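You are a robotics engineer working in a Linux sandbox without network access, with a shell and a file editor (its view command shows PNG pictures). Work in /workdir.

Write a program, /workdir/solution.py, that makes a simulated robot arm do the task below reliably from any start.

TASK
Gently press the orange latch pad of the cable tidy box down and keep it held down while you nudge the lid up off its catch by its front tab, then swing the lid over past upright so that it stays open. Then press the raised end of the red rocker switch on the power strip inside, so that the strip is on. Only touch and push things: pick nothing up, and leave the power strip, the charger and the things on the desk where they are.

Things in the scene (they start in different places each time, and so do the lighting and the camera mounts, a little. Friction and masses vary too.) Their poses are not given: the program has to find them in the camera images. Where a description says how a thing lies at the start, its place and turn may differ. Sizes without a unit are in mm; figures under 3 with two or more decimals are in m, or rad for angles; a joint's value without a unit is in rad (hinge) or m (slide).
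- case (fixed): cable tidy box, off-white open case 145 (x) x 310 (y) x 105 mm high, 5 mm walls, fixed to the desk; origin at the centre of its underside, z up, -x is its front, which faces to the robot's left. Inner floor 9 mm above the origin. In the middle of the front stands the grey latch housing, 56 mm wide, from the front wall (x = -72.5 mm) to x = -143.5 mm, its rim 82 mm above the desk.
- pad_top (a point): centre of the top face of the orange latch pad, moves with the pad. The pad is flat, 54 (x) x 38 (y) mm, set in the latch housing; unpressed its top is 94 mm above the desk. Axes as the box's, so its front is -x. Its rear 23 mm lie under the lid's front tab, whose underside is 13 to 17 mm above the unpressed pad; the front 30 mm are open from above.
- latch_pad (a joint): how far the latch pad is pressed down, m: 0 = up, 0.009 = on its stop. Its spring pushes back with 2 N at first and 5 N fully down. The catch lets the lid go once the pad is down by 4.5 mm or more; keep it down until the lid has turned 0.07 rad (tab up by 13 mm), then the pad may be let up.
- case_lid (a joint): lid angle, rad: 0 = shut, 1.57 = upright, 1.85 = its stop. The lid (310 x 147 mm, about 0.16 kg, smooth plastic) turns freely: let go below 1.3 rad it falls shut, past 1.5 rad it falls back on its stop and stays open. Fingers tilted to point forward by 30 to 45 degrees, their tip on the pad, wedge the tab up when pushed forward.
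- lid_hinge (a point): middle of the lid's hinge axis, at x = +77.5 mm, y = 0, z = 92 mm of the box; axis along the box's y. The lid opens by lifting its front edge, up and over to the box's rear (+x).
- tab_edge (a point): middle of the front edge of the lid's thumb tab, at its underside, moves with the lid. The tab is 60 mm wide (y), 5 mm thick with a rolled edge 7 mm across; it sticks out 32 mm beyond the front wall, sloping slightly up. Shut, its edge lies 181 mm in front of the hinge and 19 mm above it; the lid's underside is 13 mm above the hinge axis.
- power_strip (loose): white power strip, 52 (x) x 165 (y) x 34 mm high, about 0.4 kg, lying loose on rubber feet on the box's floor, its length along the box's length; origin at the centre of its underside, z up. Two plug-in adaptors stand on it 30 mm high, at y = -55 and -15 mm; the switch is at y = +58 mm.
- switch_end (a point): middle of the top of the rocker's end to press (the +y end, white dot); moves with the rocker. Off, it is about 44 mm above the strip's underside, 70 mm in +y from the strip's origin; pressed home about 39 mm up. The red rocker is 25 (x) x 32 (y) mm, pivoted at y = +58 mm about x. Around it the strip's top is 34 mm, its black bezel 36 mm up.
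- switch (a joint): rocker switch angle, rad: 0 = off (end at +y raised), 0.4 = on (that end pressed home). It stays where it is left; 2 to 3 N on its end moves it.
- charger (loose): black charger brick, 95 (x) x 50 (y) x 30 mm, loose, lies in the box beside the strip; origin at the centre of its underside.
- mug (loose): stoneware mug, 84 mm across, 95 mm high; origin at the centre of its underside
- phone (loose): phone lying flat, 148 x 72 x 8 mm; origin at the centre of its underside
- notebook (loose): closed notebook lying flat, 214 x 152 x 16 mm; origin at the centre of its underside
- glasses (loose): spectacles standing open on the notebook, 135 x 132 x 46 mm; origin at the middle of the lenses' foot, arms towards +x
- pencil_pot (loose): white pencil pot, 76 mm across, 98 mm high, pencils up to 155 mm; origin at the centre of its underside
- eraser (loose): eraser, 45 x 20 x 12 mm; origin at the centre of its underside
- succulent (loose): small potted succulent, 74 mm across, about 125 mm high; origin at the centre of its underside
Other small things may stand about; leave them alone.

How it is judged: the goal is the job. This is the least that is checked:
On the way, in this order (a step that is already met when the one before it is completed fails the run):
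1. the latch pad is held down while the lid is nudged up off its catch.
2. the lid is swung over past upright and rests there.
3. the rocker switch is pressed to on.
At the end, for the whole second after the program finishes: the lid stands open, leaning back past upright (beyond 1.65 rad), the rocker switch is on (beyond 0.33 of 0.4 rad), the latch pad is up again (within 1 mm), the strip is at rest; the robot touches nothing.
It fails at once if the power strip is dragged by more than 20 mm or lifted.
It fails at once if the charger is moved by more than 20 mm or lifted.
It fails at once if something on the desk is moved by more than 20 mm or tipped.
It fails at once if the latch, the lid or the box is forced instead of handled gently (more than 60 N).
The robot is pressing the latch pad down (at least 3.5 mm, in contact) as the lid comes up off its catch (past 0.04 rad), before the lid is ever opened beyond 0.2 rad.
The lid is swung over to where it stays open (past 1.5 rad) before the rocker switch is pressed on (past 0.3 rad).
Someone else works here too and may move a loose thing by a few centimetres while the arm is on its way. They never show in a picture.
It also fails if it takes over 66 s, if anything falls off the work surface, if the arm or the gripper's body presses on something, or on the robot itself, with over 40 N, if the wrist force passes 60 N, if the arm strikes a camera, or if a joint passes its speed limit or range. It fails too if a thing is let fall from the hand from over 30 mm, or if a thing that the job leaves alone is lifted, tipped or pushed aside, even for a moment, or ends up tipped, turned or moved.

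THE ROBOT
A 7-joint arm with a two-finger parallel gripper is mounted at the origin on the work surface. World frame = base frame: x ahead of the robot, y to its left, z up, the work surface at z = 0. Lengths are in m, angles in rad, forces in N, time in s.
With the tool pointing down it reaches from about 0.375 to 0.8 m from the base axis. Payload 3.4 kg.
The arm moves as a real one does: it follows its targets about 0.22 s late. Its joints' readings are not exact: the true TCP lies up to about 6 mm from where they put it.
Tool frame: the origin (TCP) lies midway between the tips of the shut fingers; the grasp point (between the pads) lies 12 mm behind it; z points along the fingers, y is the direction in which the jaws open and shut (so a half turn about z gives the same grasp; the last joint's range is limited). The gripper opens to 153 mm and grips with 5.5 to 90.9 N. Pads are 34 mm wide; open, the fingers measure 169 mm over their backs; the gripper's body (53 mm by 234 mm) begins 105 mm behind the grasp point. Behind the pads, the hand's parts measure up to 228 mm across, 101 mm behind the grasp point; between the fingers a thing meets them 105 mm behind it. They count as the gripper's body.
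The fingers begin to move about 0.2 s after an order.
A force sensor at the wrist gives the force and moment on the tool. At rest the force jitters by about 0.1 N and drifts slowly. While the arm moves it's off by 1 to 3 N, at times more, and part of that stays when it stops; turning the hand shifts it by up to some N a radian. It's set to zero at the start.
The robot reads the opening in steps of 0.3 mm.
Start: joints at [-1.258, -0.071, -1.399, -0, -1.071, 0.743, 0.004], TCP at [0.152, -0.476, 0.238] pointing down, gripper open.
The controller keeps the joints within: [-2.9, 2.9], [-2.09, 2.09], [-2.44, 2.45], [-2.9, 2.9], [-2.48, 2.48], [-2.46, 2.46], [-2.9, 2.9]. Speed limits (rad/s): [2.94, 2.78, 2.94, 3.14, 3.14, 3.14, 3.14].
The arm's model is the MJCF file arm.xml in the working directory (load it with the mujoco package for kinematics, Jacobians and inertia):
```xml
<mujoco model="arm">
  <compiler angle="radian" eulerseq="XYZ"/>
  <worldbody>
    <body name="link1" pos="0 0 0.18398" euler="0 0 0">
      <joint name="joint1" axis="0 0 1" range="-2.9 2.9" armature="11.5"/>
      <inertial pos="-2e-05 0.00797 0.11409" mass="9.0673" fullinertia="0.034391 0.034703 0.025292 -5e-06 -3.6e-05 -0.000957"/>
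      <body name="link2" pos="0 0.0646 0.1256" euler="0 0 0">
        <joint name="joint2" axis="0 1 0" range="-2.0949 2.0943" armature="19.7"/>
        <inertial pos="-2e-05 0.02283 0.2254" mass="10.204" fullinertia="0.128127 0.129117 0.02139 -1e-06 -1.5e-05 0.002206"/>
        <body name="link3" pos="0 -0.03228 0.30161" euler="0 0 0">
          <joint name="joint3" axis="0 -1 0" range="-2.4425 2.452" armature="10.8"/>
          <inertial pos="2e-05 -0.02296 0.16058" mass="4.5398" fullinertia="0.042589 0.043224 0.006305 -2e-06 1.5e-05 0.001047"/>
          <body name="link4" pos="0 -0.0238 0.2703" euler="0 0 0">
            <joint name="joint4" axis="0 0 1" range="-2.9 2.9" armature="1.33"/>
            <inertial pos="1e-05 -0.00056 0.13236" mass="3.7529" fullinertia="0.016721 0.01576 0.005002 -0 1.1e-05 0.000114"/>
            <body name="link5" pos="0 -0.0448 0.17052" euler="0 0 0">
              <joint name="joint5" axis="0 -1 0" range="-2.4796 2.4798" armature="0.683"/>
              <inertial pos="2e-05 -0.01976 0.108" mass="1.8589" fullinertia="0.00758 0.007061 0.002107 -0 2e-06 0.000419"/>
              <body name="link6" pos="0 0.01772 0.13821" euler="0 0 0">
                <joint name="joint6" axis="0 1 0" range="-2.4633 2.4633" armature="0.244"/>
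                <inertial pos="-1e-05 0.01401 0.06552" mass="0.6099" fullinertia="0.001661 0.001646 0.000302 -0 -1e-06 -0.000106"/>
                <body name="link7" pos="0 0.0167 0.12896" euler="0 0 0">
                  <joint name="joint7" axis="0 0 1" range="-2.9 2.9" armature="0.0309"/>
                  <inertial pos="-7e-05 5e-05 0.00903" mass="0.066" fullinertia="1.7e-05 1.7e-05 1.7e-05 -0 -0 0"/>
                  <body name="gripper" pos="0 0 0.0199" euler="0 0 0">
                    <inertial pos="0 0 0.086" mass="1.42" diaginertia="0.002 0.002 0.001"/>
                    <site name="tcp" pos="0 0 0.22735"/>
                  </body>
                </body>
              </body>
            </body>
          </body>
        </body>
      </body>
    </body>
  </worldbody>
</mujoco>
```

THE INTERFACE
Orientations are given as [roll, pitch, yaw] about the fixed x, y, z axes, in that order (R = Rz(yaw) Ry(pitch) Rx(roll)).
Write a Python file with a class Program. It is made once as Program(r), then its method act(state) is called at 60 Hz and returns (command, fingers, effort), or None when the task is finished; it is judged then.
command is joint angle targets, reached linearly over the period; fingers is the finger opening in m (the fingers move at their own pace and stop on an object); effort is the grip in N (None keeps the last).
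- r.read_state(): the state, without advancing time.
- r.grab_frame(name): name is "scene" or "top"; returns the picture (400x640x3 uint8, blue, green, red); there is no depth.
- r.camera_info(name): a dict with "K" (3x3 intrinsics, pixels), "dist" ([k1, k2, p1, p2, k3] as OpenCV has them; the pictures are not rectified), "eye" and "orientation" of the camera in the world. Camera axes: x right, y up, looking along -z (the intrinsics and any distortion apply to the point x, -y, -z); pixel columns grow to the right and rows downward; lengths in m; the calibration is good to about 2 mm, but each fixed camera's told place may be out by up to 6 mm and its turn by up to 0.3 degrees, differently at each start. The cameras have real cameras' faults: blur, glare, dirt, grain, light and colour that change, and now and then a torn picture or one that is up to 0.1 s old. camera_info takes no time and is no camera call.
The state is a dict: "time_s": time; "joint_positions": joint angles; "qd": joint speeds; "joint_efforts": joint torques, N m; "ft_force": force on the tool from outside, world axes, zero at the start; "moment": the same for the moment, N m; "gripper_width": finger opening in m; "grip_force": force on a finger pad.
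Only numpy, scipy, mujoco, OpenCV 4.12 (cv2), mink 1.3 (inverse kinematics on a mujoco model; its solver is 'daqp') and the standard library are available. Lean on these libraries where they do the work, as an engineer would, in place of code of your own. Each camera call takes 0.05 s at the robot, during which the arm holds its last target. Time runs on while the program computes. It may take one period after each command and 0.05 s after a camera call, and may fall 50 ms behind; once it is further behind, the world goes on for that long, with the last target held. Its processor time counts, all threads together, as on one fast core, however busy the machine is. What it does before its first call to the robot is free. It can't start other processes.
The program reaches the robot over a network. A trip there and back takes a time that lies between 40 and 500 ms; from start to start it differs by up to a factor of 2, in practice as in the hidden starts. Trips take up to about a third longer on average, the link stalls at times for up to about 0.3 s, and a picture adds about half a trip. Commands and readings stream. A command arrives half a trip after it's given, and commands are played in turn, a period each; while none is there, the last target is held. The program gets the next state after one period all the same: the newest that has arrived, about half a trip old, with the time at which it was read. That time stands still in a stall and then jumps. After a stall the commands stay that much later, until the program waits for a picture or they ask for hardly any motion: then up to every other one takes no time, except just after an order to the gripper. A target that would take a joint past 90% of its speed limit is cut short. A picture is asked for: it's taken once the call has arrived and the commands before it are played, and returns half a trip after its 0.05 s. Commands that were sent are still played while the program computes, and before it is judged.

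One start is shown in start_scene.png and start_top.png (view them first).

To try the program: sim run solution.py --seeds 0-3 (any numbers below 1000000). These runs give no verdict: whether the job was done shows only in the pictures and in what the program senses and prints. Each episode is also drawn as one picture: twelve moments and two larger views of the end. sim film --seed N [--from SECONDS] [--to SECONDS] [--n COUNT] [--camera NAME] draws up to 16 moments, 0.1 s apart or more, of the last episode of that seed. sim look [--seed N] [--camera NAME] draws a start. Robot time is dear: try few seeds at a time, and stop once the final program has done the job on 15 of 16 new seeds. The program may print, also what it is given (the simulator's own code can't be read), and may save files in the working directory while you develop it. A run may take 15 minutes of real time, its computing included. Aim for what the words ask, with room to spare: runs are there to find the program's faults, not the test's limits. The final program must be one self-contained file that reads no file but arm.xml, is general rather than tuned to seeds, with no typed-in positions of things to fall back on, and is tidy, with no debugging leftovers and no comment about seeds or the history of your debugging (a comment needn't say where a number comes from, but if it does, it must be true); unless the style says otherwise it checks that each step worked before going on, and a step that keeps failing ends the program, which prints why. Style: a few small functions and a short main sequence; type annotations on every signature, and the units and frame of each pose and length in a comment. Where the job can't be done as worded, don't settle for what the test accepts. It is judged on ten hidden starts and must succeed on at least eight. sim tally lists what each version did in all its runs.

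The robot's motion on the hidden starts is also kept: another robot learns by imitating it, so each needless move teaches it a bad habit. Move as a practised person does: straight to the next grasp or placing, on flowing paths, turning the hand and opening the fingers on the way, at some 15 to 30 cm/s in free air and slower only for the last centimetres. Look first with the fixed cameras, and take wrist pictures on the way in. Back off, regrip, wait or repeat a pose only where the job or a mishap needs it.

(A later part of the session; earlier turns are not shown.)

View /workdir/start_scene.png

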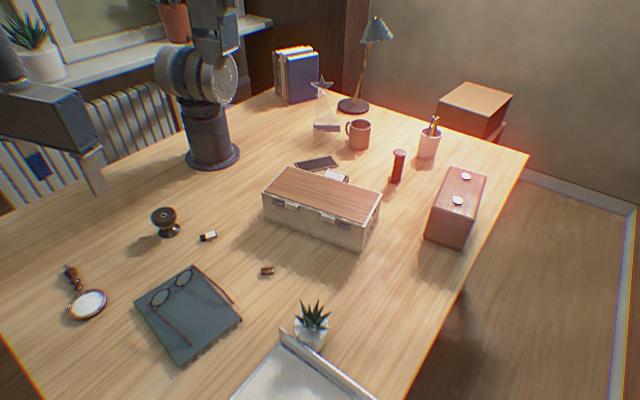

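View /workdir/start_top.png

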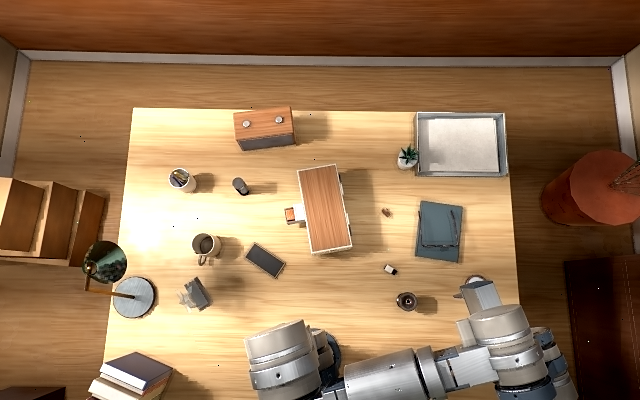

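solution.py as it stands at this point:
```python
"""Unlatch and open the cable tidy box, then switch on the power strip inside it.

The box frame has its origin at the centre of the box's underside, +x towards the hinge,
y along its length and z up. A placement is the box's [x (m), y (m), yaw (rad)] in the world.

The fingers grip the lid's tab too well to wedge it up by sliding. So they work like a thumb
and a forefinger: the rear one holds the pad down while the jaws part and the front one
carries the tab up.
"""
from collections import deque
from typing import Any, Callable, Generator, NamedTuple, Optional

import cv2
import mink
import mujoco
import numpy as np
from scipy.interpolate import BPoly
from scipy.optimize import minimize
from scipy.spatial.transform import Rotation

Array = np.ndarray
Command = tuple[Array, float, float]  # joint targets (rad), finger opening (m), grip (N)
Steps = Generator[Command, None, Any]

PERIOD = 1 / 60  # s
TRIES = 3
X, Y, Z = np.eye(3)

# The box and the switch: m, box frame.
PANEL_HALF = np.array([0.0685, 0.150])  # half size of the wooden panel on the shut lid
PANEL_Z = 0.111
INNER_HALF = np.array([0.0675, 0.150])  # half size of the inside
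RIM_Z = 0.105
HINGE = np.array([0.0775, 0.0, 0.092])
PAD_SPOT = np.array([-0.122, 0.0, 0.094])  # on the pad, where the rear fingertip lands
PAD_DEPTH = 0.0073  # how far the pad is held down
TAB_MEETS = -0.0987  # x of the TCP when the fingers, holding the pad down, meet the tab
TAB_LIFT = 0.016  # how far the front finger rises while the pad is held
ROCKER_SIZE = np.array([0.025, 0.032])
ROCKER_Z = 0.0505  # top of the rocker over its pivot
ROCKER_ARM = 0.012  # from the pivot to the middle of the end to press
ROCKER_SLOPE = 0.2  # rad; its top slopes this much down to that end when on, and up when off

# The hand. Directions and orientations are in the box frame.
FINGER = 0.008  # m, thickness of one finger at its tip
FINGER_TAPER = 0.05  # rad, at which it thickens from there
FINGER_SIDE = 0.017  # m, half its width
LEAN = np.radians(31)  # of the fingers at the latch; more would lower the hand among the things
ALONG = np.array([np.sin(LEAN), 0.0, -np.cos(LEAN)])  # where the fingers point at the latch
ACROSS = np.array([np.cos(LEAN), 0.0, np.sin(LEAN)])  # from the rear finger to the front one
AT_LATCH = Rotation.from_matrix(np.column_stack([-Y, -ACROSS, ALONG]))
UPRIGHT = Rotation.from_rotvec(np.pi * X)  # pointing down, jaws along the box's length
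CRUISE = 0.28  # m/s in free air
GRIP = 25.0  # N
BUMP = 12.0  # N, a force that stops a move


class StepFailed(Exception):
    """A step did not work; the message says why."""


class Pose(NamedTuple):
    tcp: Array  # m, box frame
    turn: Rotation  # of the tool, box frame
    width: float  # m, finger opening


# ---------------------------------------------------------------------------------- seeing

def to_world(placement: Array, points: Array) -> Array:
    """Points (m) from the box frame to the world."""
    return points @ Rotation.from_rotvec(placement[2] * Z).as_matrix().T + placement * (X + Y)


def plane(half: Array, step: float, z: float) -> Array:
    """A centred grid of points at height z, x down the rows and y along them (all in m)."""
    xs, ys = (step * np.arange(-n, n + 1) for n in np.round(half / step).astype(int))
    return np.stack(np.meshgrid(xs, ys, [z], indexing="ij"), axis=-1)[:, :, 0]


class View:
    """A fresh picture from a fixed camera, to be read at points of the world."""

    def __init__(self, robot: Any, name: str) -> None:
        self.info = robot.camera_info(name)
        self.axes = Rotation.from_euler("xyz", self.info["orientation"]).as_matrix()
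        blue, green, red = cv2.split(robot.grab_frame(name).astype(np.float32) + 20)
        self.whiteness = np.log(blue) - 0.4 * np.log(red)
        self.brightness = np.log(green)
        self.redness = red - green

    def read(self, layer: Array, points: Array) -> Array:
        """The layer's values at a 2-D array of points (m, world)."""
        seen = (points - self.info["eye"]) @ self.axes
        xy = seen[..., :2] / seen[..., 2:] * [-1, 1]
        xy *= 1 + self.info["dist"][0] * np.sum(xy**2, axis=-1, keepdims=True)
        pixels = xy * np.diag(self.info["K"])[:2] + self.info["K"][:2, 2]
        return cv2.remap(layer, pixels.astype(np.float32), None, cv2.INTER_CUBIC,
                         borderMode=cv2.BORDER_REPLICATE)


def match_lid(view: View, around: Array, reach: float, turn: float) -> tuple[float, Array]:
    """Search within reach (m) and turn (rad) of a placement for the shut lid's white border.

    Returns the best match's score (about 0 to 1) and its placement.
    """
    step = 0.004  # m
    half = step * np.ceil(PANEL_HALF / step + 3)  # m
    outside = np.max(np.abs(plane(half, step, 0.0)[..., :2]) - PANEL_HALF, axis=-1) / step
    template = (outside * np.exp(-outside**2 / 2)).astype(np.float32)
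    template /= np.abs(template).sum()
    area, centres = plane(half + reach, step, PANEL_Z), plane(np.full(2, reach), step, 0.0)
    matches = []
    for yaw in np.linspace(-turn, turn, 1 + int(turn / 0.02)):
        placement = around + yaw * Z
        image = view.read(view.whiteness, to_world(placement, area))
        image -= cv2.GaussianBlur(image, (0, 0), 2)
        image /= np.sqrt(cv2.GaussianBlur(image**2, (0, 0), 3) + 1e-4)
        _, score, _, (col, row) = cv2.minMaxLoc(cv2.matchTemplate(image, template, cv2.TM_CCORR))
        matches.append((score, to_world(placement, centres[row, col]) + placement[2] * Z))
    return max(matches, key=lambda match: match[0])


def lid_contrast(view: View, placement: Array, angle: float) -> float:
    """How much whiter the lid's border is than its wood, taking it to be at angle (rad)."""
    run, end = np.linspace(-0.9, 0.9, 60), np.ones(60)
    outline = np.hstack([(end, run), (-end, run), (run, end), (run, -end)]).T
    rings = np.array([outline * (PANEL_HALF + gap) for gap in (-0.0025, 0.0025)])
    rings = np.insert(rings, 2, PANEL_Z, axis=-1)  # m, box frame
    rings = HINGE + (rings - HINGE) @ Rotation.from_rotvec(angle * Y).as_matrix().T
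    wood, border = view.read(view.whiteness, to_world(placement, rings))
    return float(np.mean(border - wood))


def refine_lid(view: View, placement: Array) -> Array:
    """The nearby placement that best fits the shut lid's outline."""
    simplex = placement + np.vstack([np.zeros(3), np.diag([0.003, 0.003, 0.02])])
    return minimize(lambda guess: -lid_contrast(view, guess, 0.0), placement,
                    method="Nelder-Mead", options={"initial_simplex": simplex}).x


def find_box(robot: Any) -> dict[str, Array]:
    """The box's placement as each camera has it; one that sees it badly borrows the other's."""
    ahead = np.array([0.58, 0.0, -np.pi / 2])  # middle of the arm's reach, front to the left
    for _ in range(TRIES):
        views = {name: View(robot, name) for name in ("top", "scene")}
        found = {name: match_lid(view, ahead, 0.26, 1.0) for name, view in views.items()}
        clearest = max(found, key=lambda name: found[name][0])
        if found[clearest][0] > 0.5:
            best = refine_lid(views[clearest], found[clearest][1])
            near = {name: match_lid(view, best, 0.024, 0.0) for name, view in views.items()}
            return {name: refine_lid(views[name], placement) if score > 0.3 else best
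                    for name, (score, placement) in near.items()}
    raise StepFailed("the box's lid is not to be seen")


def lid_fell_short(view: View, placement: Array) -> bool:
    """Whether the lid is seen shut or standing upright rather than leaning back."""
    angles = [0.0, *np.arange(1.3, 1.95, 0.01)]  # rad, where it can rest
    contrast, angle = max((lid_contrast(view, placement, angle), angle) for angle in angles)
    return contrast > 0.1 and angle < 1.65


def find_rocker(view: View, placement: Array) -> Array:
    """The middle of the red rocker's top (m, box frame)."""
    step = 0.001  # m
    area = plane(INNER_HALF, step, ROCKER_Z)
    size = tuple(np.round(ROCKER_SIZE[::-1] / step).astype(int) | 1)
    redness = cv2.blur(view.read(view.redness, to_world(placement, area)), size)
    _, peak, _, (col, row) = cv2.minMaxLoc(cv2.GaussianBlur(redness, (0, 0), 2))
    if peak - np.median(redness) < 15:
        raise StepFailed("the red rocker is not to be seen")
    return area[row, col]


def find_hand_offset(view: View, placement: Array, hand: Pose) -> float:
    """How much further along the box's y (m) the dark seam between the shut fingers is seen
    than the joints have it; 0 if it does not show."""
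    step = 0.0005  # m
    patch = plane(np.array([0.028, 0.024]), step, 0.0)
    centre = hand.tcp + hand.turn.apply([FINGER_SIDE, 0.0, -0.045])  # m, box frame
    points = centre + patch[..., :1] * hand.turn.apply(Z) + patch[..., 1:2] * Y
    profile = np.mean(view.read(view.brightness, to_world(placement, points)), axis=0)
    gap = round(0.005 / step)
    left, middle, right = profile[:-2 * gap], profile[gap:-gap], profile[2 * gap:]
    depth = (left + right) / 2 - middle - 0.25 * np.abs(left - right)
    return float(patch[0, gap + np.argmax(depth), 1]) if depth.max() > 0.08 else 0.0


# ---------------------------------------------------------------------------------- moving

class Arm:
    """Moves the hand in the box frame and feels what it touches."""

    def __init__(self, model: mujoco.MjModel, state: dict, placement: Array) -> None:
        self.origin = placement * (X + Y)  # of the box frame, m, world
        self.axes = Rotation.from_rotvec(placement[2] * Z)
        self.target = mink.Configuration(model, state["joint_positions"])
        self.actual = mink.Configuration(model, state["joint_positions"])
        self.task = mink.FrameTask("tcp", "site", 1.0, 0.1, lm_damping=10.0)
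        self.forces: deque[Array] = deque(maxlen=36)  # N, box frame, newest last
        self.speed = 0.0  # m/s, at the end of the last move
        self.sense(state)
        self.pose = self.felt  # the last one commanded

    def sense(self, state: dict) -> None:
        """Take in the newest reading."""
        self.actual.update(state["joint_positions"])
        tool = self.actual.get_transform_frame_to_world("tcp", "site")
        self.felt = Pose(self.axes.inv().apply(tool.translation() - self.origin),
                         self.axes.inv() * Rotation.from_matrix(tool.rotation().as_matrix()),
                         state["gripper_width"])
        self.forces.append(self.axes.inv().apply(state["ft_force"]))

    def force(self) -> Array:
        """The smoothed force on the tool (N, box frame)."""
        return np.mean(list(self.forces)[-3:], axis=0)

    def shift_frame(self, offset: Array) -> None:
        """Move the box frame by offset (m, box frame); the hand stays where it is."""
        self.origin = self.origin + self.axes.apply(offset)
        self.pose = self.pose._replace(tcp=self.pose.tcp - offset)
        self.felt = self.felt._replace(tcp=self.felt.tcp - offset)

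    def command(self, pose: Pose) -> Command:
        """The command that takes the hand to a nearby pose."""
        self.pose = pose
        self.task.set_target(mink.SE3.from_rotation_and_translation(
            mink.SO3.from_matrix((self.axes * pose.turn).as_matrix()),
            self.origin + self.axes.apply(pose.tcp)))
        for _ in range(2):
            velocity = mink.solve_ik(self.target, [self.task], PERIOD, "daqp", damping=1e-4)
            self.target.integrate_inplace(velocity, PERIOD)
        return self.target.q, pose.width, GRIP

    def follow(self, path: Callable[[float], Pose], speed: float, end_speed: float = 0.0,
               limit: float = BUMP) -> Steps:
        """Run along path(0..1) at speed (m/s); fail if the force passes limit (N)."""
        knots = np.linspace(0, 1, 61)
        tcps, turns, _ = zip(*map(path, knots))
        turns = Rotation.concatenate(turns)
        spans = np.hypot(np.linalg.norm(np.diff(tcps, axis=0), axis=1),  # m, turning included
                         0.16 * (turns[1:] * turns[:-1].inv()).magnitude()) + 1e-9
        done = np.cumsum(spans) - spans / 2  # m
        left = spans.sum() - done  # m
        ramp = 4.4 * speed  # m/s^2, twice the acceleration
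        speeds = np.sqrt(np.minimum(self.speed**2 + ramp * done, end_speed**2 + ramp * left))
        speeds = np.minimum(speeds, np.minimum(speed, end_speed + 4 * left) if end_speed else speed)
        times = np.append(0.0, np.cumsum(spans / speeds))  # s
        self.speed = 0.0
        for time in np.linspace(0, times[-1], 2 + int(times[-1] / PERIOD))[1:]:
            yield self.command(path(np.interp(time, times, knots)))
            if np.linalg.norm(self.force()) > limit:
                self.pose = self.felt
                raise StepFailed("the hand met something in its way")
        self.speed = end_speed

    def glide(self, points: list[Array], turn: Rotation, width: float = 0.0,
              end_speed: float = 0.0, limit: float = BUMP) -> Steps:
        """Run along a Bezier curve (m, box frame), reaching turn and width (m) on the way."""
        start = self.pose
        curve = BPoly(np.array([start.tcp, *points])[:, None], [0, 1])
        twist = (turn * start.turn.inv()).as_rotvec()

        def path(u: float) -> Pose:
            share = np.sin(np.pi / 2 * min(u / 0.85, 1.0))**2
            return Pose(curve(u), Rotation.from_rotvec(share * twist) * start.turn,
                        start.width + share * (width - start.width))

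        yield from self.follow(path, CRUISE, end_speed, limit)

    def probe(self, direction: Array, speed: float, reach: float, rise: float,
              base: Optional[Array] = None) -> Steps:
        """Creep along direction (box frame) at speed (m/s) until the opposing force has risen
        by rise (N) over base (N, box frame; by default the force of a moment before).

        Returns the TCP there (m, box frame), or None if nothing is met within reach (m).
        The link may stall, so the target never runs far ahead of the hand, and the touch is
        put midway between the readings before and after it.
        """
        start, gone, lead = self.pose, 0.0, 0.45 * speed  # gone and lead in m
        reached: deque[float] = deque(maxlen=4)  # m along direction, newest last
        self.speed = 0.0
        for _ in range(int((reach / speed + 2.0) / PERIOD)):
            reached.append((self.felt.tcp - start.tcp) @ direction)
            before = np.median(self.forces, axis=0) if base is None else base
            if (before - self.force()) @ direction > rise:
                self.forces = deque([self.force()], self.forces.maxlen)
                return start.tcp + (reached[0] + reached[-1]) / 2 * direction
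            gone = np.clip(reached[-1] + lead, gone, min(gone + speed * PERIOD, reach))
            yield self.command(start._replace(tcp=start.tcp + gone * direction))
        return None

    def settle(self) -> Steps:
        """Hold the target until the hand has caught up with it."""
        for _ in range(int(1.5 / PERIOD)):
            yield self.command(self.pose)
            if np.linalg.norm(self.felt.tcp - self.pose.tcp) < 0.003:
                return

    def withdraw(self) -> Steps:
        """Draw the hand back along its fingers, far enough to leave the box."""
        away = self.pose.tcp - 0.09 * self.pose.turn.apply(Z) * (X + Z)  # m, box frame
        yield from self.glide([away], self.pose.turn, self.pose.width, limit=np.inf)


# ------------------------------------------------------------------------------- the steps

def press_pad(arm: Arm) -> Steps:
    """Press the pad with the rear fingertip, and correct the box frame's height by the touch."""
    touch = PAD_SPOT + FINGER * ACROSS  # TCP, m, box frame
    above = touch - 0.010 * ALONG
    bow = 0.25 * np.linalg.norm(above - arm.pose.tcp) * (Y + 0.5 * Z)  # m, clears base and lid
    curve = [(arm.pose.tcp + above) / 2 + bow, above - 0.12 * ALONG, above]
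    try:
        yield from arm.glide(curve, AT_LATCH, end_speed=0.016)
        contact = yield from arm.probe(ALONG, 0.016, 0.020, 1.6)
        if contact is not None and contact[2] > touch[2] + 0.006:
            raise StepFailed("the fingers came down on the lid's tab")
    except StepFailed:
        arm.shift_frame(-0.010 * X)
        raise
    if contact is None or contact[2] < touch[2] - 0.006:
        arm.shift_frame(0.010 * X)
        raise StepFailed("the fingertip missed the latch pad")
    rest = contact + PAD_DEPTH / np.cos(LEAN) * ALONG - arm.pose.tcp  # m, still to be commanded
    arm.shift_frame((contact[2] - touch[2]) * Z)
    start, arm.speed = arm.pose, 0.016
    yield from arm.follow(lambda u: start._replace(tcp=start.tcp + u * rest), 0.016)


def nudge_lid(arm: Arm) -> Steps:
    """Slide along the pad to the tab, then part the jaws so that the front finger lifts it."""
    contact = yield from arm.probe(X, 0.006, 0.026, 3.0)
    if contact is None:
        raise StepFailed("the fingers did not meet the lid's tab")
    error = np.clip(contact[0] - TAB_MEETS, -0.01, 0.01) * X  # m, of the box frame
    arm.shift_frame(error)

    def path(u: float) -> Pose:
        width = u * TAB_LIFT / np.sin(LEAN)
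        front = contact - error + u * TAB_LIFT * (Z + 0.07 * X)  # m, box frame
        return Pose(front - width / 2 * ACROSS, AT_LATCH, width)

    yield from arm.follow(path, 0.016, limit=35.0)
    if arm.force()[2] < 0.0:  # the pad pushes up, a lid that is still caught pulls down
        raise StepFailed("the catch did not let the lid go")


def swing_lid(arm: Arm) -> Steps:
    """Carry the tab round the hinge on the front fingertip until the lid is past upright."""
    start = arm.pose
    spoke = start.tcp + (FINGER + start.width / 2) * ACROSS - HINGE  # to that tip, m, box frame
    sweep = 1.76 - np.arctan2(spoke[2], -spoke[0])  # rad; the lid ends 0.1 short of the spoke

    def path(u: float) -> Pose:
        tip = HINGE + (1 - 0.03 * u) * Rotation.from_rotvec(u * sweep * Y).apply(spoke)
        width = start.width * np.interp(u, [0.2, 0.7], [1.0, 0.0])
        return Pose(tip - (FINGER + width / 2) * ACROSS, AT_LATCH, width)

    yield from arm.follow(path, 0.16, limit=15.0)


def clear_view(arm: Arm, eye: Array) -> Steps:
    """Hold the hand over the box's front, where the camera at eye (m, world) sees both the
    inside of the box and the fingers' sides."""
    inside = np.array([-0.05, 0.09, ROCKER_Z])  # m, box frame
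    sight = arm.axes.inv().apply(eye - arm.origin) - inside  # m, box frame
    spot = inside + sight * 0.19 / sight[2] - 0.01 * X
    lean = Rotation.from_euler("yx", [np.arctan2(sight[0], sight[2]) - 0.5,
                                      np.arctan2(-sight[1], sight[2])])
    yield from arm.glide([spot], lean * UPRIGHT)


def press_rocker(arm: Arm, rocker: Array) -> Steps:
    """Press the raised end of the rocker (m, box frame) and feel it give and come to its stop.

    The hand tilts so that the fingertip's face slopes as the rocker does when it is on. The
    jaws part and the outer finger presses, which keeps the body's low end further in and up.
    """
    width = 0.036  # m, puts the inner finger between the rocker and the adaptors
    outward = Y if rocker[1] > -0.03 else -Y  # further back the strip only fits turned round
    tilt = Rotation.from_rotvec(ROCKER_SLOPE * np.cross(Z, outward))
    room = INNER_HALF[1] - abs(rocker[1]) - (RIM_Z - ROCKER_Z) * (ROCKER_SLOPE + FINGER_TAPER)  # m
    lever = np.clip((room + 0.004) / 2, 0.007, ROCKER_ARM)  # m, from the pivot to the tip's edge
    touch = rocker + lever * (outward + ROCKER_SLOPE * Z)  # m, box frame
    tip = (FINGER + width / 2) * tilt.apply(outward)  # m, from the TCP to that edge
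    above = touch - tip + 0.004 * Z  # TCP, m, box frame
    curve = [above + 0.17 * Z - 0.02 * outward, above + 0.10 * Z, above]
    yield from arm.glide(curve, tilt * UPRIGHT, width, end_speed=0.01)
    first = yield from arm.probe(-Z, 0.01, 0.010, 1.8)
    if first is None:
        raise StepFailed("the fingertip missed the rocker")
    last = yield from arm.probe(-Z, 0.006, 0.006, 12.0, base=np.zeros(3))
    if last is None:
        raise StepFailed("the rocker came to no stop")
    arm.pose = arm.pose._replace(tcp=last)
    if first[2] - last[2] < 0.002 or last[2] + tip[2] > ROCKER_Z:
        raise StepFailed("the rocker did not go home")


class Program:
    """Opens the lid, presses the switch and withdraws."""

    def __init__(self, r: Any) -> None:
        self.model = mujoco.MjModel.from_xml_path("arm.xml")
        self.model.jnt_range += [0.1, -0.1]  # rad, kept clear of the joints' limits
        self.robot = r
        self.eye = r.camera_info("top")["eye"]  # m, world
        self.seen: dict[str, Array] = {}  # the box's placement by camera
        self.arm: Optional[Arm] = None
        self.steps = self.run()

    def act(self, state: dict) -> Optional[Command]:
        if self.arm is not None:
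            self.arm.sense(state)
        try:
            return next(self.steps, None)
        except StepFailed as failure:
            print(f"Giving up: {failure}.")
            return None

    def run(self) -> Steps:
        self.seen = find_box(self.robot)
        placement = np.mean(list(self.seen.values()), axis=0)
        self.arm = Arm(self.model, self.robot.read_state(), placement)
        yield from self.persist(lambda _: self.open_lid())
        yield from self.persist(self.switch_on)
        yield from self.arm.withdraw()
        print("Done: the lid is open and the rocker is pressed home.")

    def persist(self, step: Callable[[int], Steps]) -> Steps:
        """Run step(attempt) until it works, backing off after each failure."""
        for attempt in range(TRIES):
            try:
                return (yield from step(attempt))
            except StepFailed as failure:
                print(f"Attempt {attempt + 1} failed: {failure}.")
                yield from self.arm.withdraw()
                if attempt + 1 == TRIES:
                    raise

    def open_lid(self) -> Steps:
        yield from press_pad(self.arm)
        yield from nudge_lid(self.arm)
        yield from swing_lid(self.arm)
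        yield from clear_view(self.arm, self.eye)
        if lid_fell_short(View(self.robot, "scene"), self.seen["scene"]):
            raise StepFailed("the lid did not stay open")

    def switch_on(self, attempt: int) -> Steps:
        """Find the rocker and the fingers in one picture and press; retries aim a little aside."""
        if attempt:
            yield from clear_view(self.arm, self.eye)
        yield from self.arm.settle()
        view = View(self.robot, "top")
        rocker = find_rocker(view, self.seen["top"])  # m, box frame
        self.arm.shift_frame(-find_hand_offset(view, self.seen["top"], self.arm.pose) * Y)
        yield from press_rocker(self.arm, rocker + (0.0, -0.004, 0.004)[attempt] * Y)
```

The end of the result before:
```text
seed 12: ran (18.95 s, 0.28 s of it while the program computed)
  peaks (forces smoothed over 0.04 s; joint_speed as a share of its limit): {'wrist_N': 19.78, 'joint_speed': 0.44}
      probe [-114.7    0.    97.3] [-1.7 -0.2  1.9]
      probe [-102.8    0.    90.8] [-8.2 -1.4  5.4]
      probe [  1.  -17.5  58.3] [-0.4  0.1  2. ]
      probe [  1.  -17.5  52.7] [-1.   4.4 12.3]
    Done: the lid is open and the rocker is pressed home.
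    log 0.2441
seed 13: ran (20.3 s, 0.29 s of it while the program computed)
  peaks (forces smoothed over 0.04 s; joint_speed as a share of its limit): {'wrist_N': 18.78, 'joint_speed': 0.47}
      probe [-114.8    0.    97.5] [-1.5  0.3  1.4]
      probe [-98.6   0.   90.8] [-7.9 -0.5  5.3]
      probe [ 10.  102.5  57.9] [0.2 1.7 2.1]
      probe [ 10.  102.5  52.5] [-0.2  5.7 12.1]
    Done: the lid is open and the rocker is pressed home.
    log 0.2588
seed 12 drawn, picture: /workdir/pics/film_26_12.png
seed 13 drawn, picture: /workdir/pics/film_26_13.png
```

```bash
cd /workdir; python - <<'E'
s=open('solution.py').read()
def rep(a,b):
    global s
    assert s.count(a)==1,a
    s=s.replace(a,b)
rep("last[2] + tip[2] > ROCKER_Z:","last[2] + tip[2] > ROCKER_Z - 0.0005:")
rep("# further back the strip only fits turned round","# at lower y the strip only fits turned round")
rep('''    def open_lid(self) -> Steps:
''','''    def open_lid(self) -> Steps:
        """Unlatch the lid, swing it over and see that it stays there."""
''')
open('solution.py','w').write(s)
E
sim run solution.py --seeds 1000-1003 | grep -v -e printed -e ' run$'; sim run solution.py --seeds 1004-1007 | grep -v -e printed -e ' run$'; sim tally | tail -2
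```

```text
seed 1000: ran (19.59 s, 0.33 s of it while the program computed)
  peaks (forces smoothed over 0.04 s; joint_speed as a share of its limit): {'wrist_N': 18.22, 'joint_speed': 0.47}
    Done: the lid is open and the rocker is pressed home.
seed 1001: ran (19.61 s, 0.32 s of it while the program computed)
  peaks (forces smoothed over 0.04 s; joint_speed as a share of its limit): {'wrist_N': 20.36, 'joint_speed': 0.54}
    Done: the lid is open and the rocker is pressed home.
seed 1002: ran (18.83 s, 0.33 s of it while the program computed)
  peaks (forces smoothed over 0.04 s; joint_speed as a share of its limit): {'wrist_N': 20.73, 'joint_speed': 0.43}
    Done: the lid is open and the rocker is pressed home.
seed 1003: ran (19.73 s, 0.3 s of it while the program computed)
  peaks (forces smoothed over 0.04 s; joint_speed as a share of its limit): {'wrist_N': 20.59, 'joint_speed': 0.44}
    Done: the lid is open and the rocker is pressed home.
seed 1000 drawn, picture: /workdir/pics/film_30_1000.png
seed 1001 drawn, picture: /workdir/pics/film_30_1001.png
seed 1002 drawn, picture: /workdir/pics/film_30_1002.png
seed 1003 drawn, picture: /workdir/pics/film_30_1003.png
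seed 1004: ran (18.28 s, 0.24 s of it while the program computed)
  peaks (forces smoothed over 0.04 s; joint_speed as a share of its limit): {'wrist_N': 19.22, 'joint_speed': 0.44}
    Done: the lid is open and the rocker is pressed home.
seed 1005: ran (17.97 s, 0.3 s of it while the program computed)
  peaks (forces smoothed over 0.04 s; joint_speed as a share of its limit): {'wrist_N': 16.44, 'joint_speed': 0.44}
    Done: the lid is open and the rocker is pressed home.
seed 1006: ran (19.99 s, 0.28 s of it while the program computed)
  peaks (forces smoothed over 0.04 s; joint_speed as a share of its limit): {'wrist_N': 18.92, 'joint_speed': 0.43}
    Done: the lid is open and the rocker is pressed home.
seed 1007: ran (19.01 s, 0.29 s of it while the program computed)
  peaks (forces smoothed over 0.04 s; joint_speed as a share of its limit): {'wrist_N': 19.2, 'joint_speed': 0.43}
    Done: the lid is open and the rocker is pressed home.
seed 1004 drawn, picture: /workdir/pics/film_34_1004.png
seed 1005 drawn, picture: /workdir/pics/film_34_1005.png
seed 1006 drawn, picture: /workdir/pics/film_34_1006.png
seed 1007 drawn, picture: /workdir/pics/film_34_1007.png
version 12, dev/t.py: 2 runs, on seeds 12-13; peak wrist force 20 N, highest fall 0 mm, largest shift of a thing to be left alone 0 mm
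version 13, solution.py as it stands: 8 runs, on seeds 1000-1007; peak wrist force 21 N, highest fall 0 mm, largest shift of a thing to be left alone 1 mm
```

```bash
cd /workdir; sim run solution.py --seeds 1008-1011 | grep -v -e printed -e ' run$'; sim run solution.py --seeds 1012-1015 | grep -v -e printed -e ' run$'; sim tally | tail -1
python - <<'E'
import cv2,glob,numpy as np
T=[cv2.resize(cv2.imread(glob.glob(f'pics/film_*_{s}.png')[0])[740:1020,740:1130],None,fx=1.2,fy=1.2) for s in range(1000,1016)]
cv2.imwrite('pics/z.png',np.vstack([np.hstack(T[i:i+4]) for i in range(0,16,4)]))
E
sim film --seed 1015 --from 6.5 --to 10.5 --n 12 --camera scene
```

View /workdir/pics/z.png

```text
seed 1008: ran (19.31 s, 0.3 s of it while the program computed)
  peaks (forces smoothed over 0.04 s; joint_speed as a share of its limit): {'wrist_N': 19.95, 'joint_speed': 0.43}
    Done: the lid is open and the rocker is pressed home.
seed 1009: ran (19.42 s, 0.28 s of it while the program computed)
  peaks (forces smoothed over 0.04 s; joint_speed as a share of its limit): {'wrist_N': 22.03, 'joint_speed': 0.46}
    Done: the lid is open and the rocker is pressed home.
seed 1010: ran (19.94 s, 0.3 s of it while the program computed)
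  peaks (forces smoothed over 0.04 s; joint_speed as a share of its limit): {'wrist_N': 20.49, 'joint_speed': 0.48}
    Done: the lid is open and the rocker is pressed home.
seed 1011: ran (19.57 s, 0.29 s of it while the program computed)
  peaks (forces smoothed over 0.04 s; joint_speed as a share of its limit): {'wrist_N': 18.96, 'joint_speed': 0.42}
    Done: the lid is open and the rocker is pressed home.
seed 1008 drawn, picture: /workdir/pics/film_38_1008.png
seed 1009 drawn, picture: /workdir/pics/film_38_1009.png
seed 1010 drawn, picture: /workdir/pics/film_38_1010.png
seed 1011 drawn, picture: /workdir/pics/film_38_1011.png
seed 1012: ran (19.08 s, 0.32 s of it while the program computed)
  peaks (forces smoothed over 0.04 s; joint_speed as a share of its limit): {'wrist_N': 19.89, 'joint_speed': 0.46}
    Done: the lid is open and the rocker is pressed home.
seed 1013: ran (18.07 s, 0.32 s of it while the program computed)
  peaks (forces smoothed over 0.04 s; joint_speed as a share of its limit): {'wrist_N': 17.26, 'joint_speed': 0.44}
    Done: the lid is open and the rocker is pressed home.
seed 1014: ran (19.02 s, 0.3 s of it while the program computed)
  peaks (forces smoothed over 0.04 s; joint_speed as a share of its limit): {'wrist_N': 20.13, 'joint_speed': 0.48}
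    Done: the lid is open and the rocker is pressed home.
seed 1015: ran (19.86 s, 0.3 s of it while the program computed)
  peaks (forces smoothed over 0.04 s; joint_speed as a share of its limit): {'wrist_N': 22.01, 'joint_speed': 0.49}
    Done: the lid is open and the rocker is pressed home.
seed 1012 drawn, picture: /workdir/pics/film_42_1012.png
seed 1013 drawn, picture: /workdir/pics/film_42_1013.png
seed 1014 drawn, picture: /workdir/pics/film_42_1014.png
seed 1015 drawn, picture: /workdir/pics/film_42_1015.png
version 13, solution.py as it stands: 16 runs, on seeds 1000-1015; peak wrist force 22 N, highest fall 0 mm, largest shift of a thing to be left alone 1 mm
picture: /workdir/pics/part_0_1015.png
```

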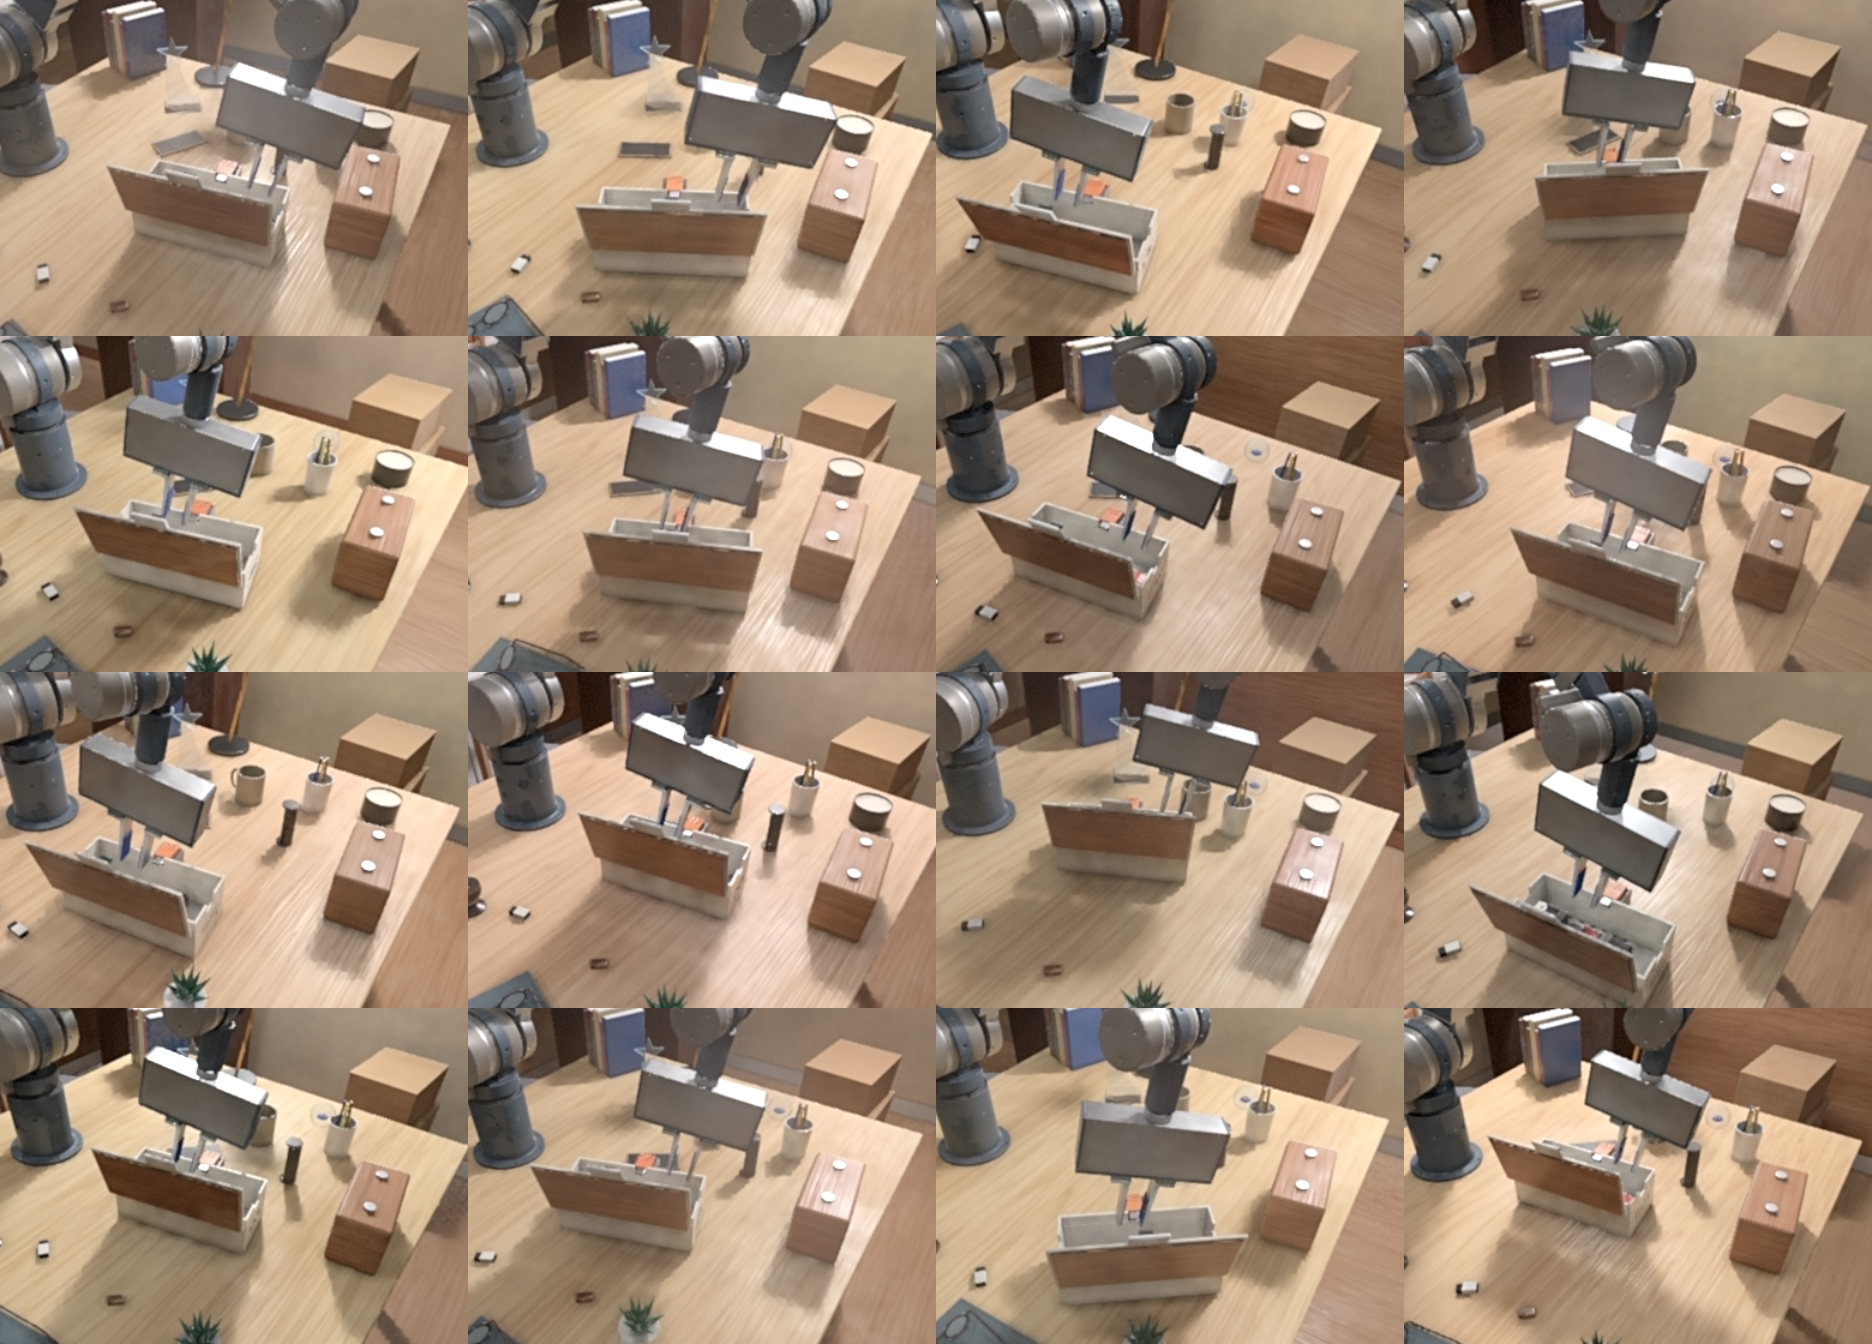

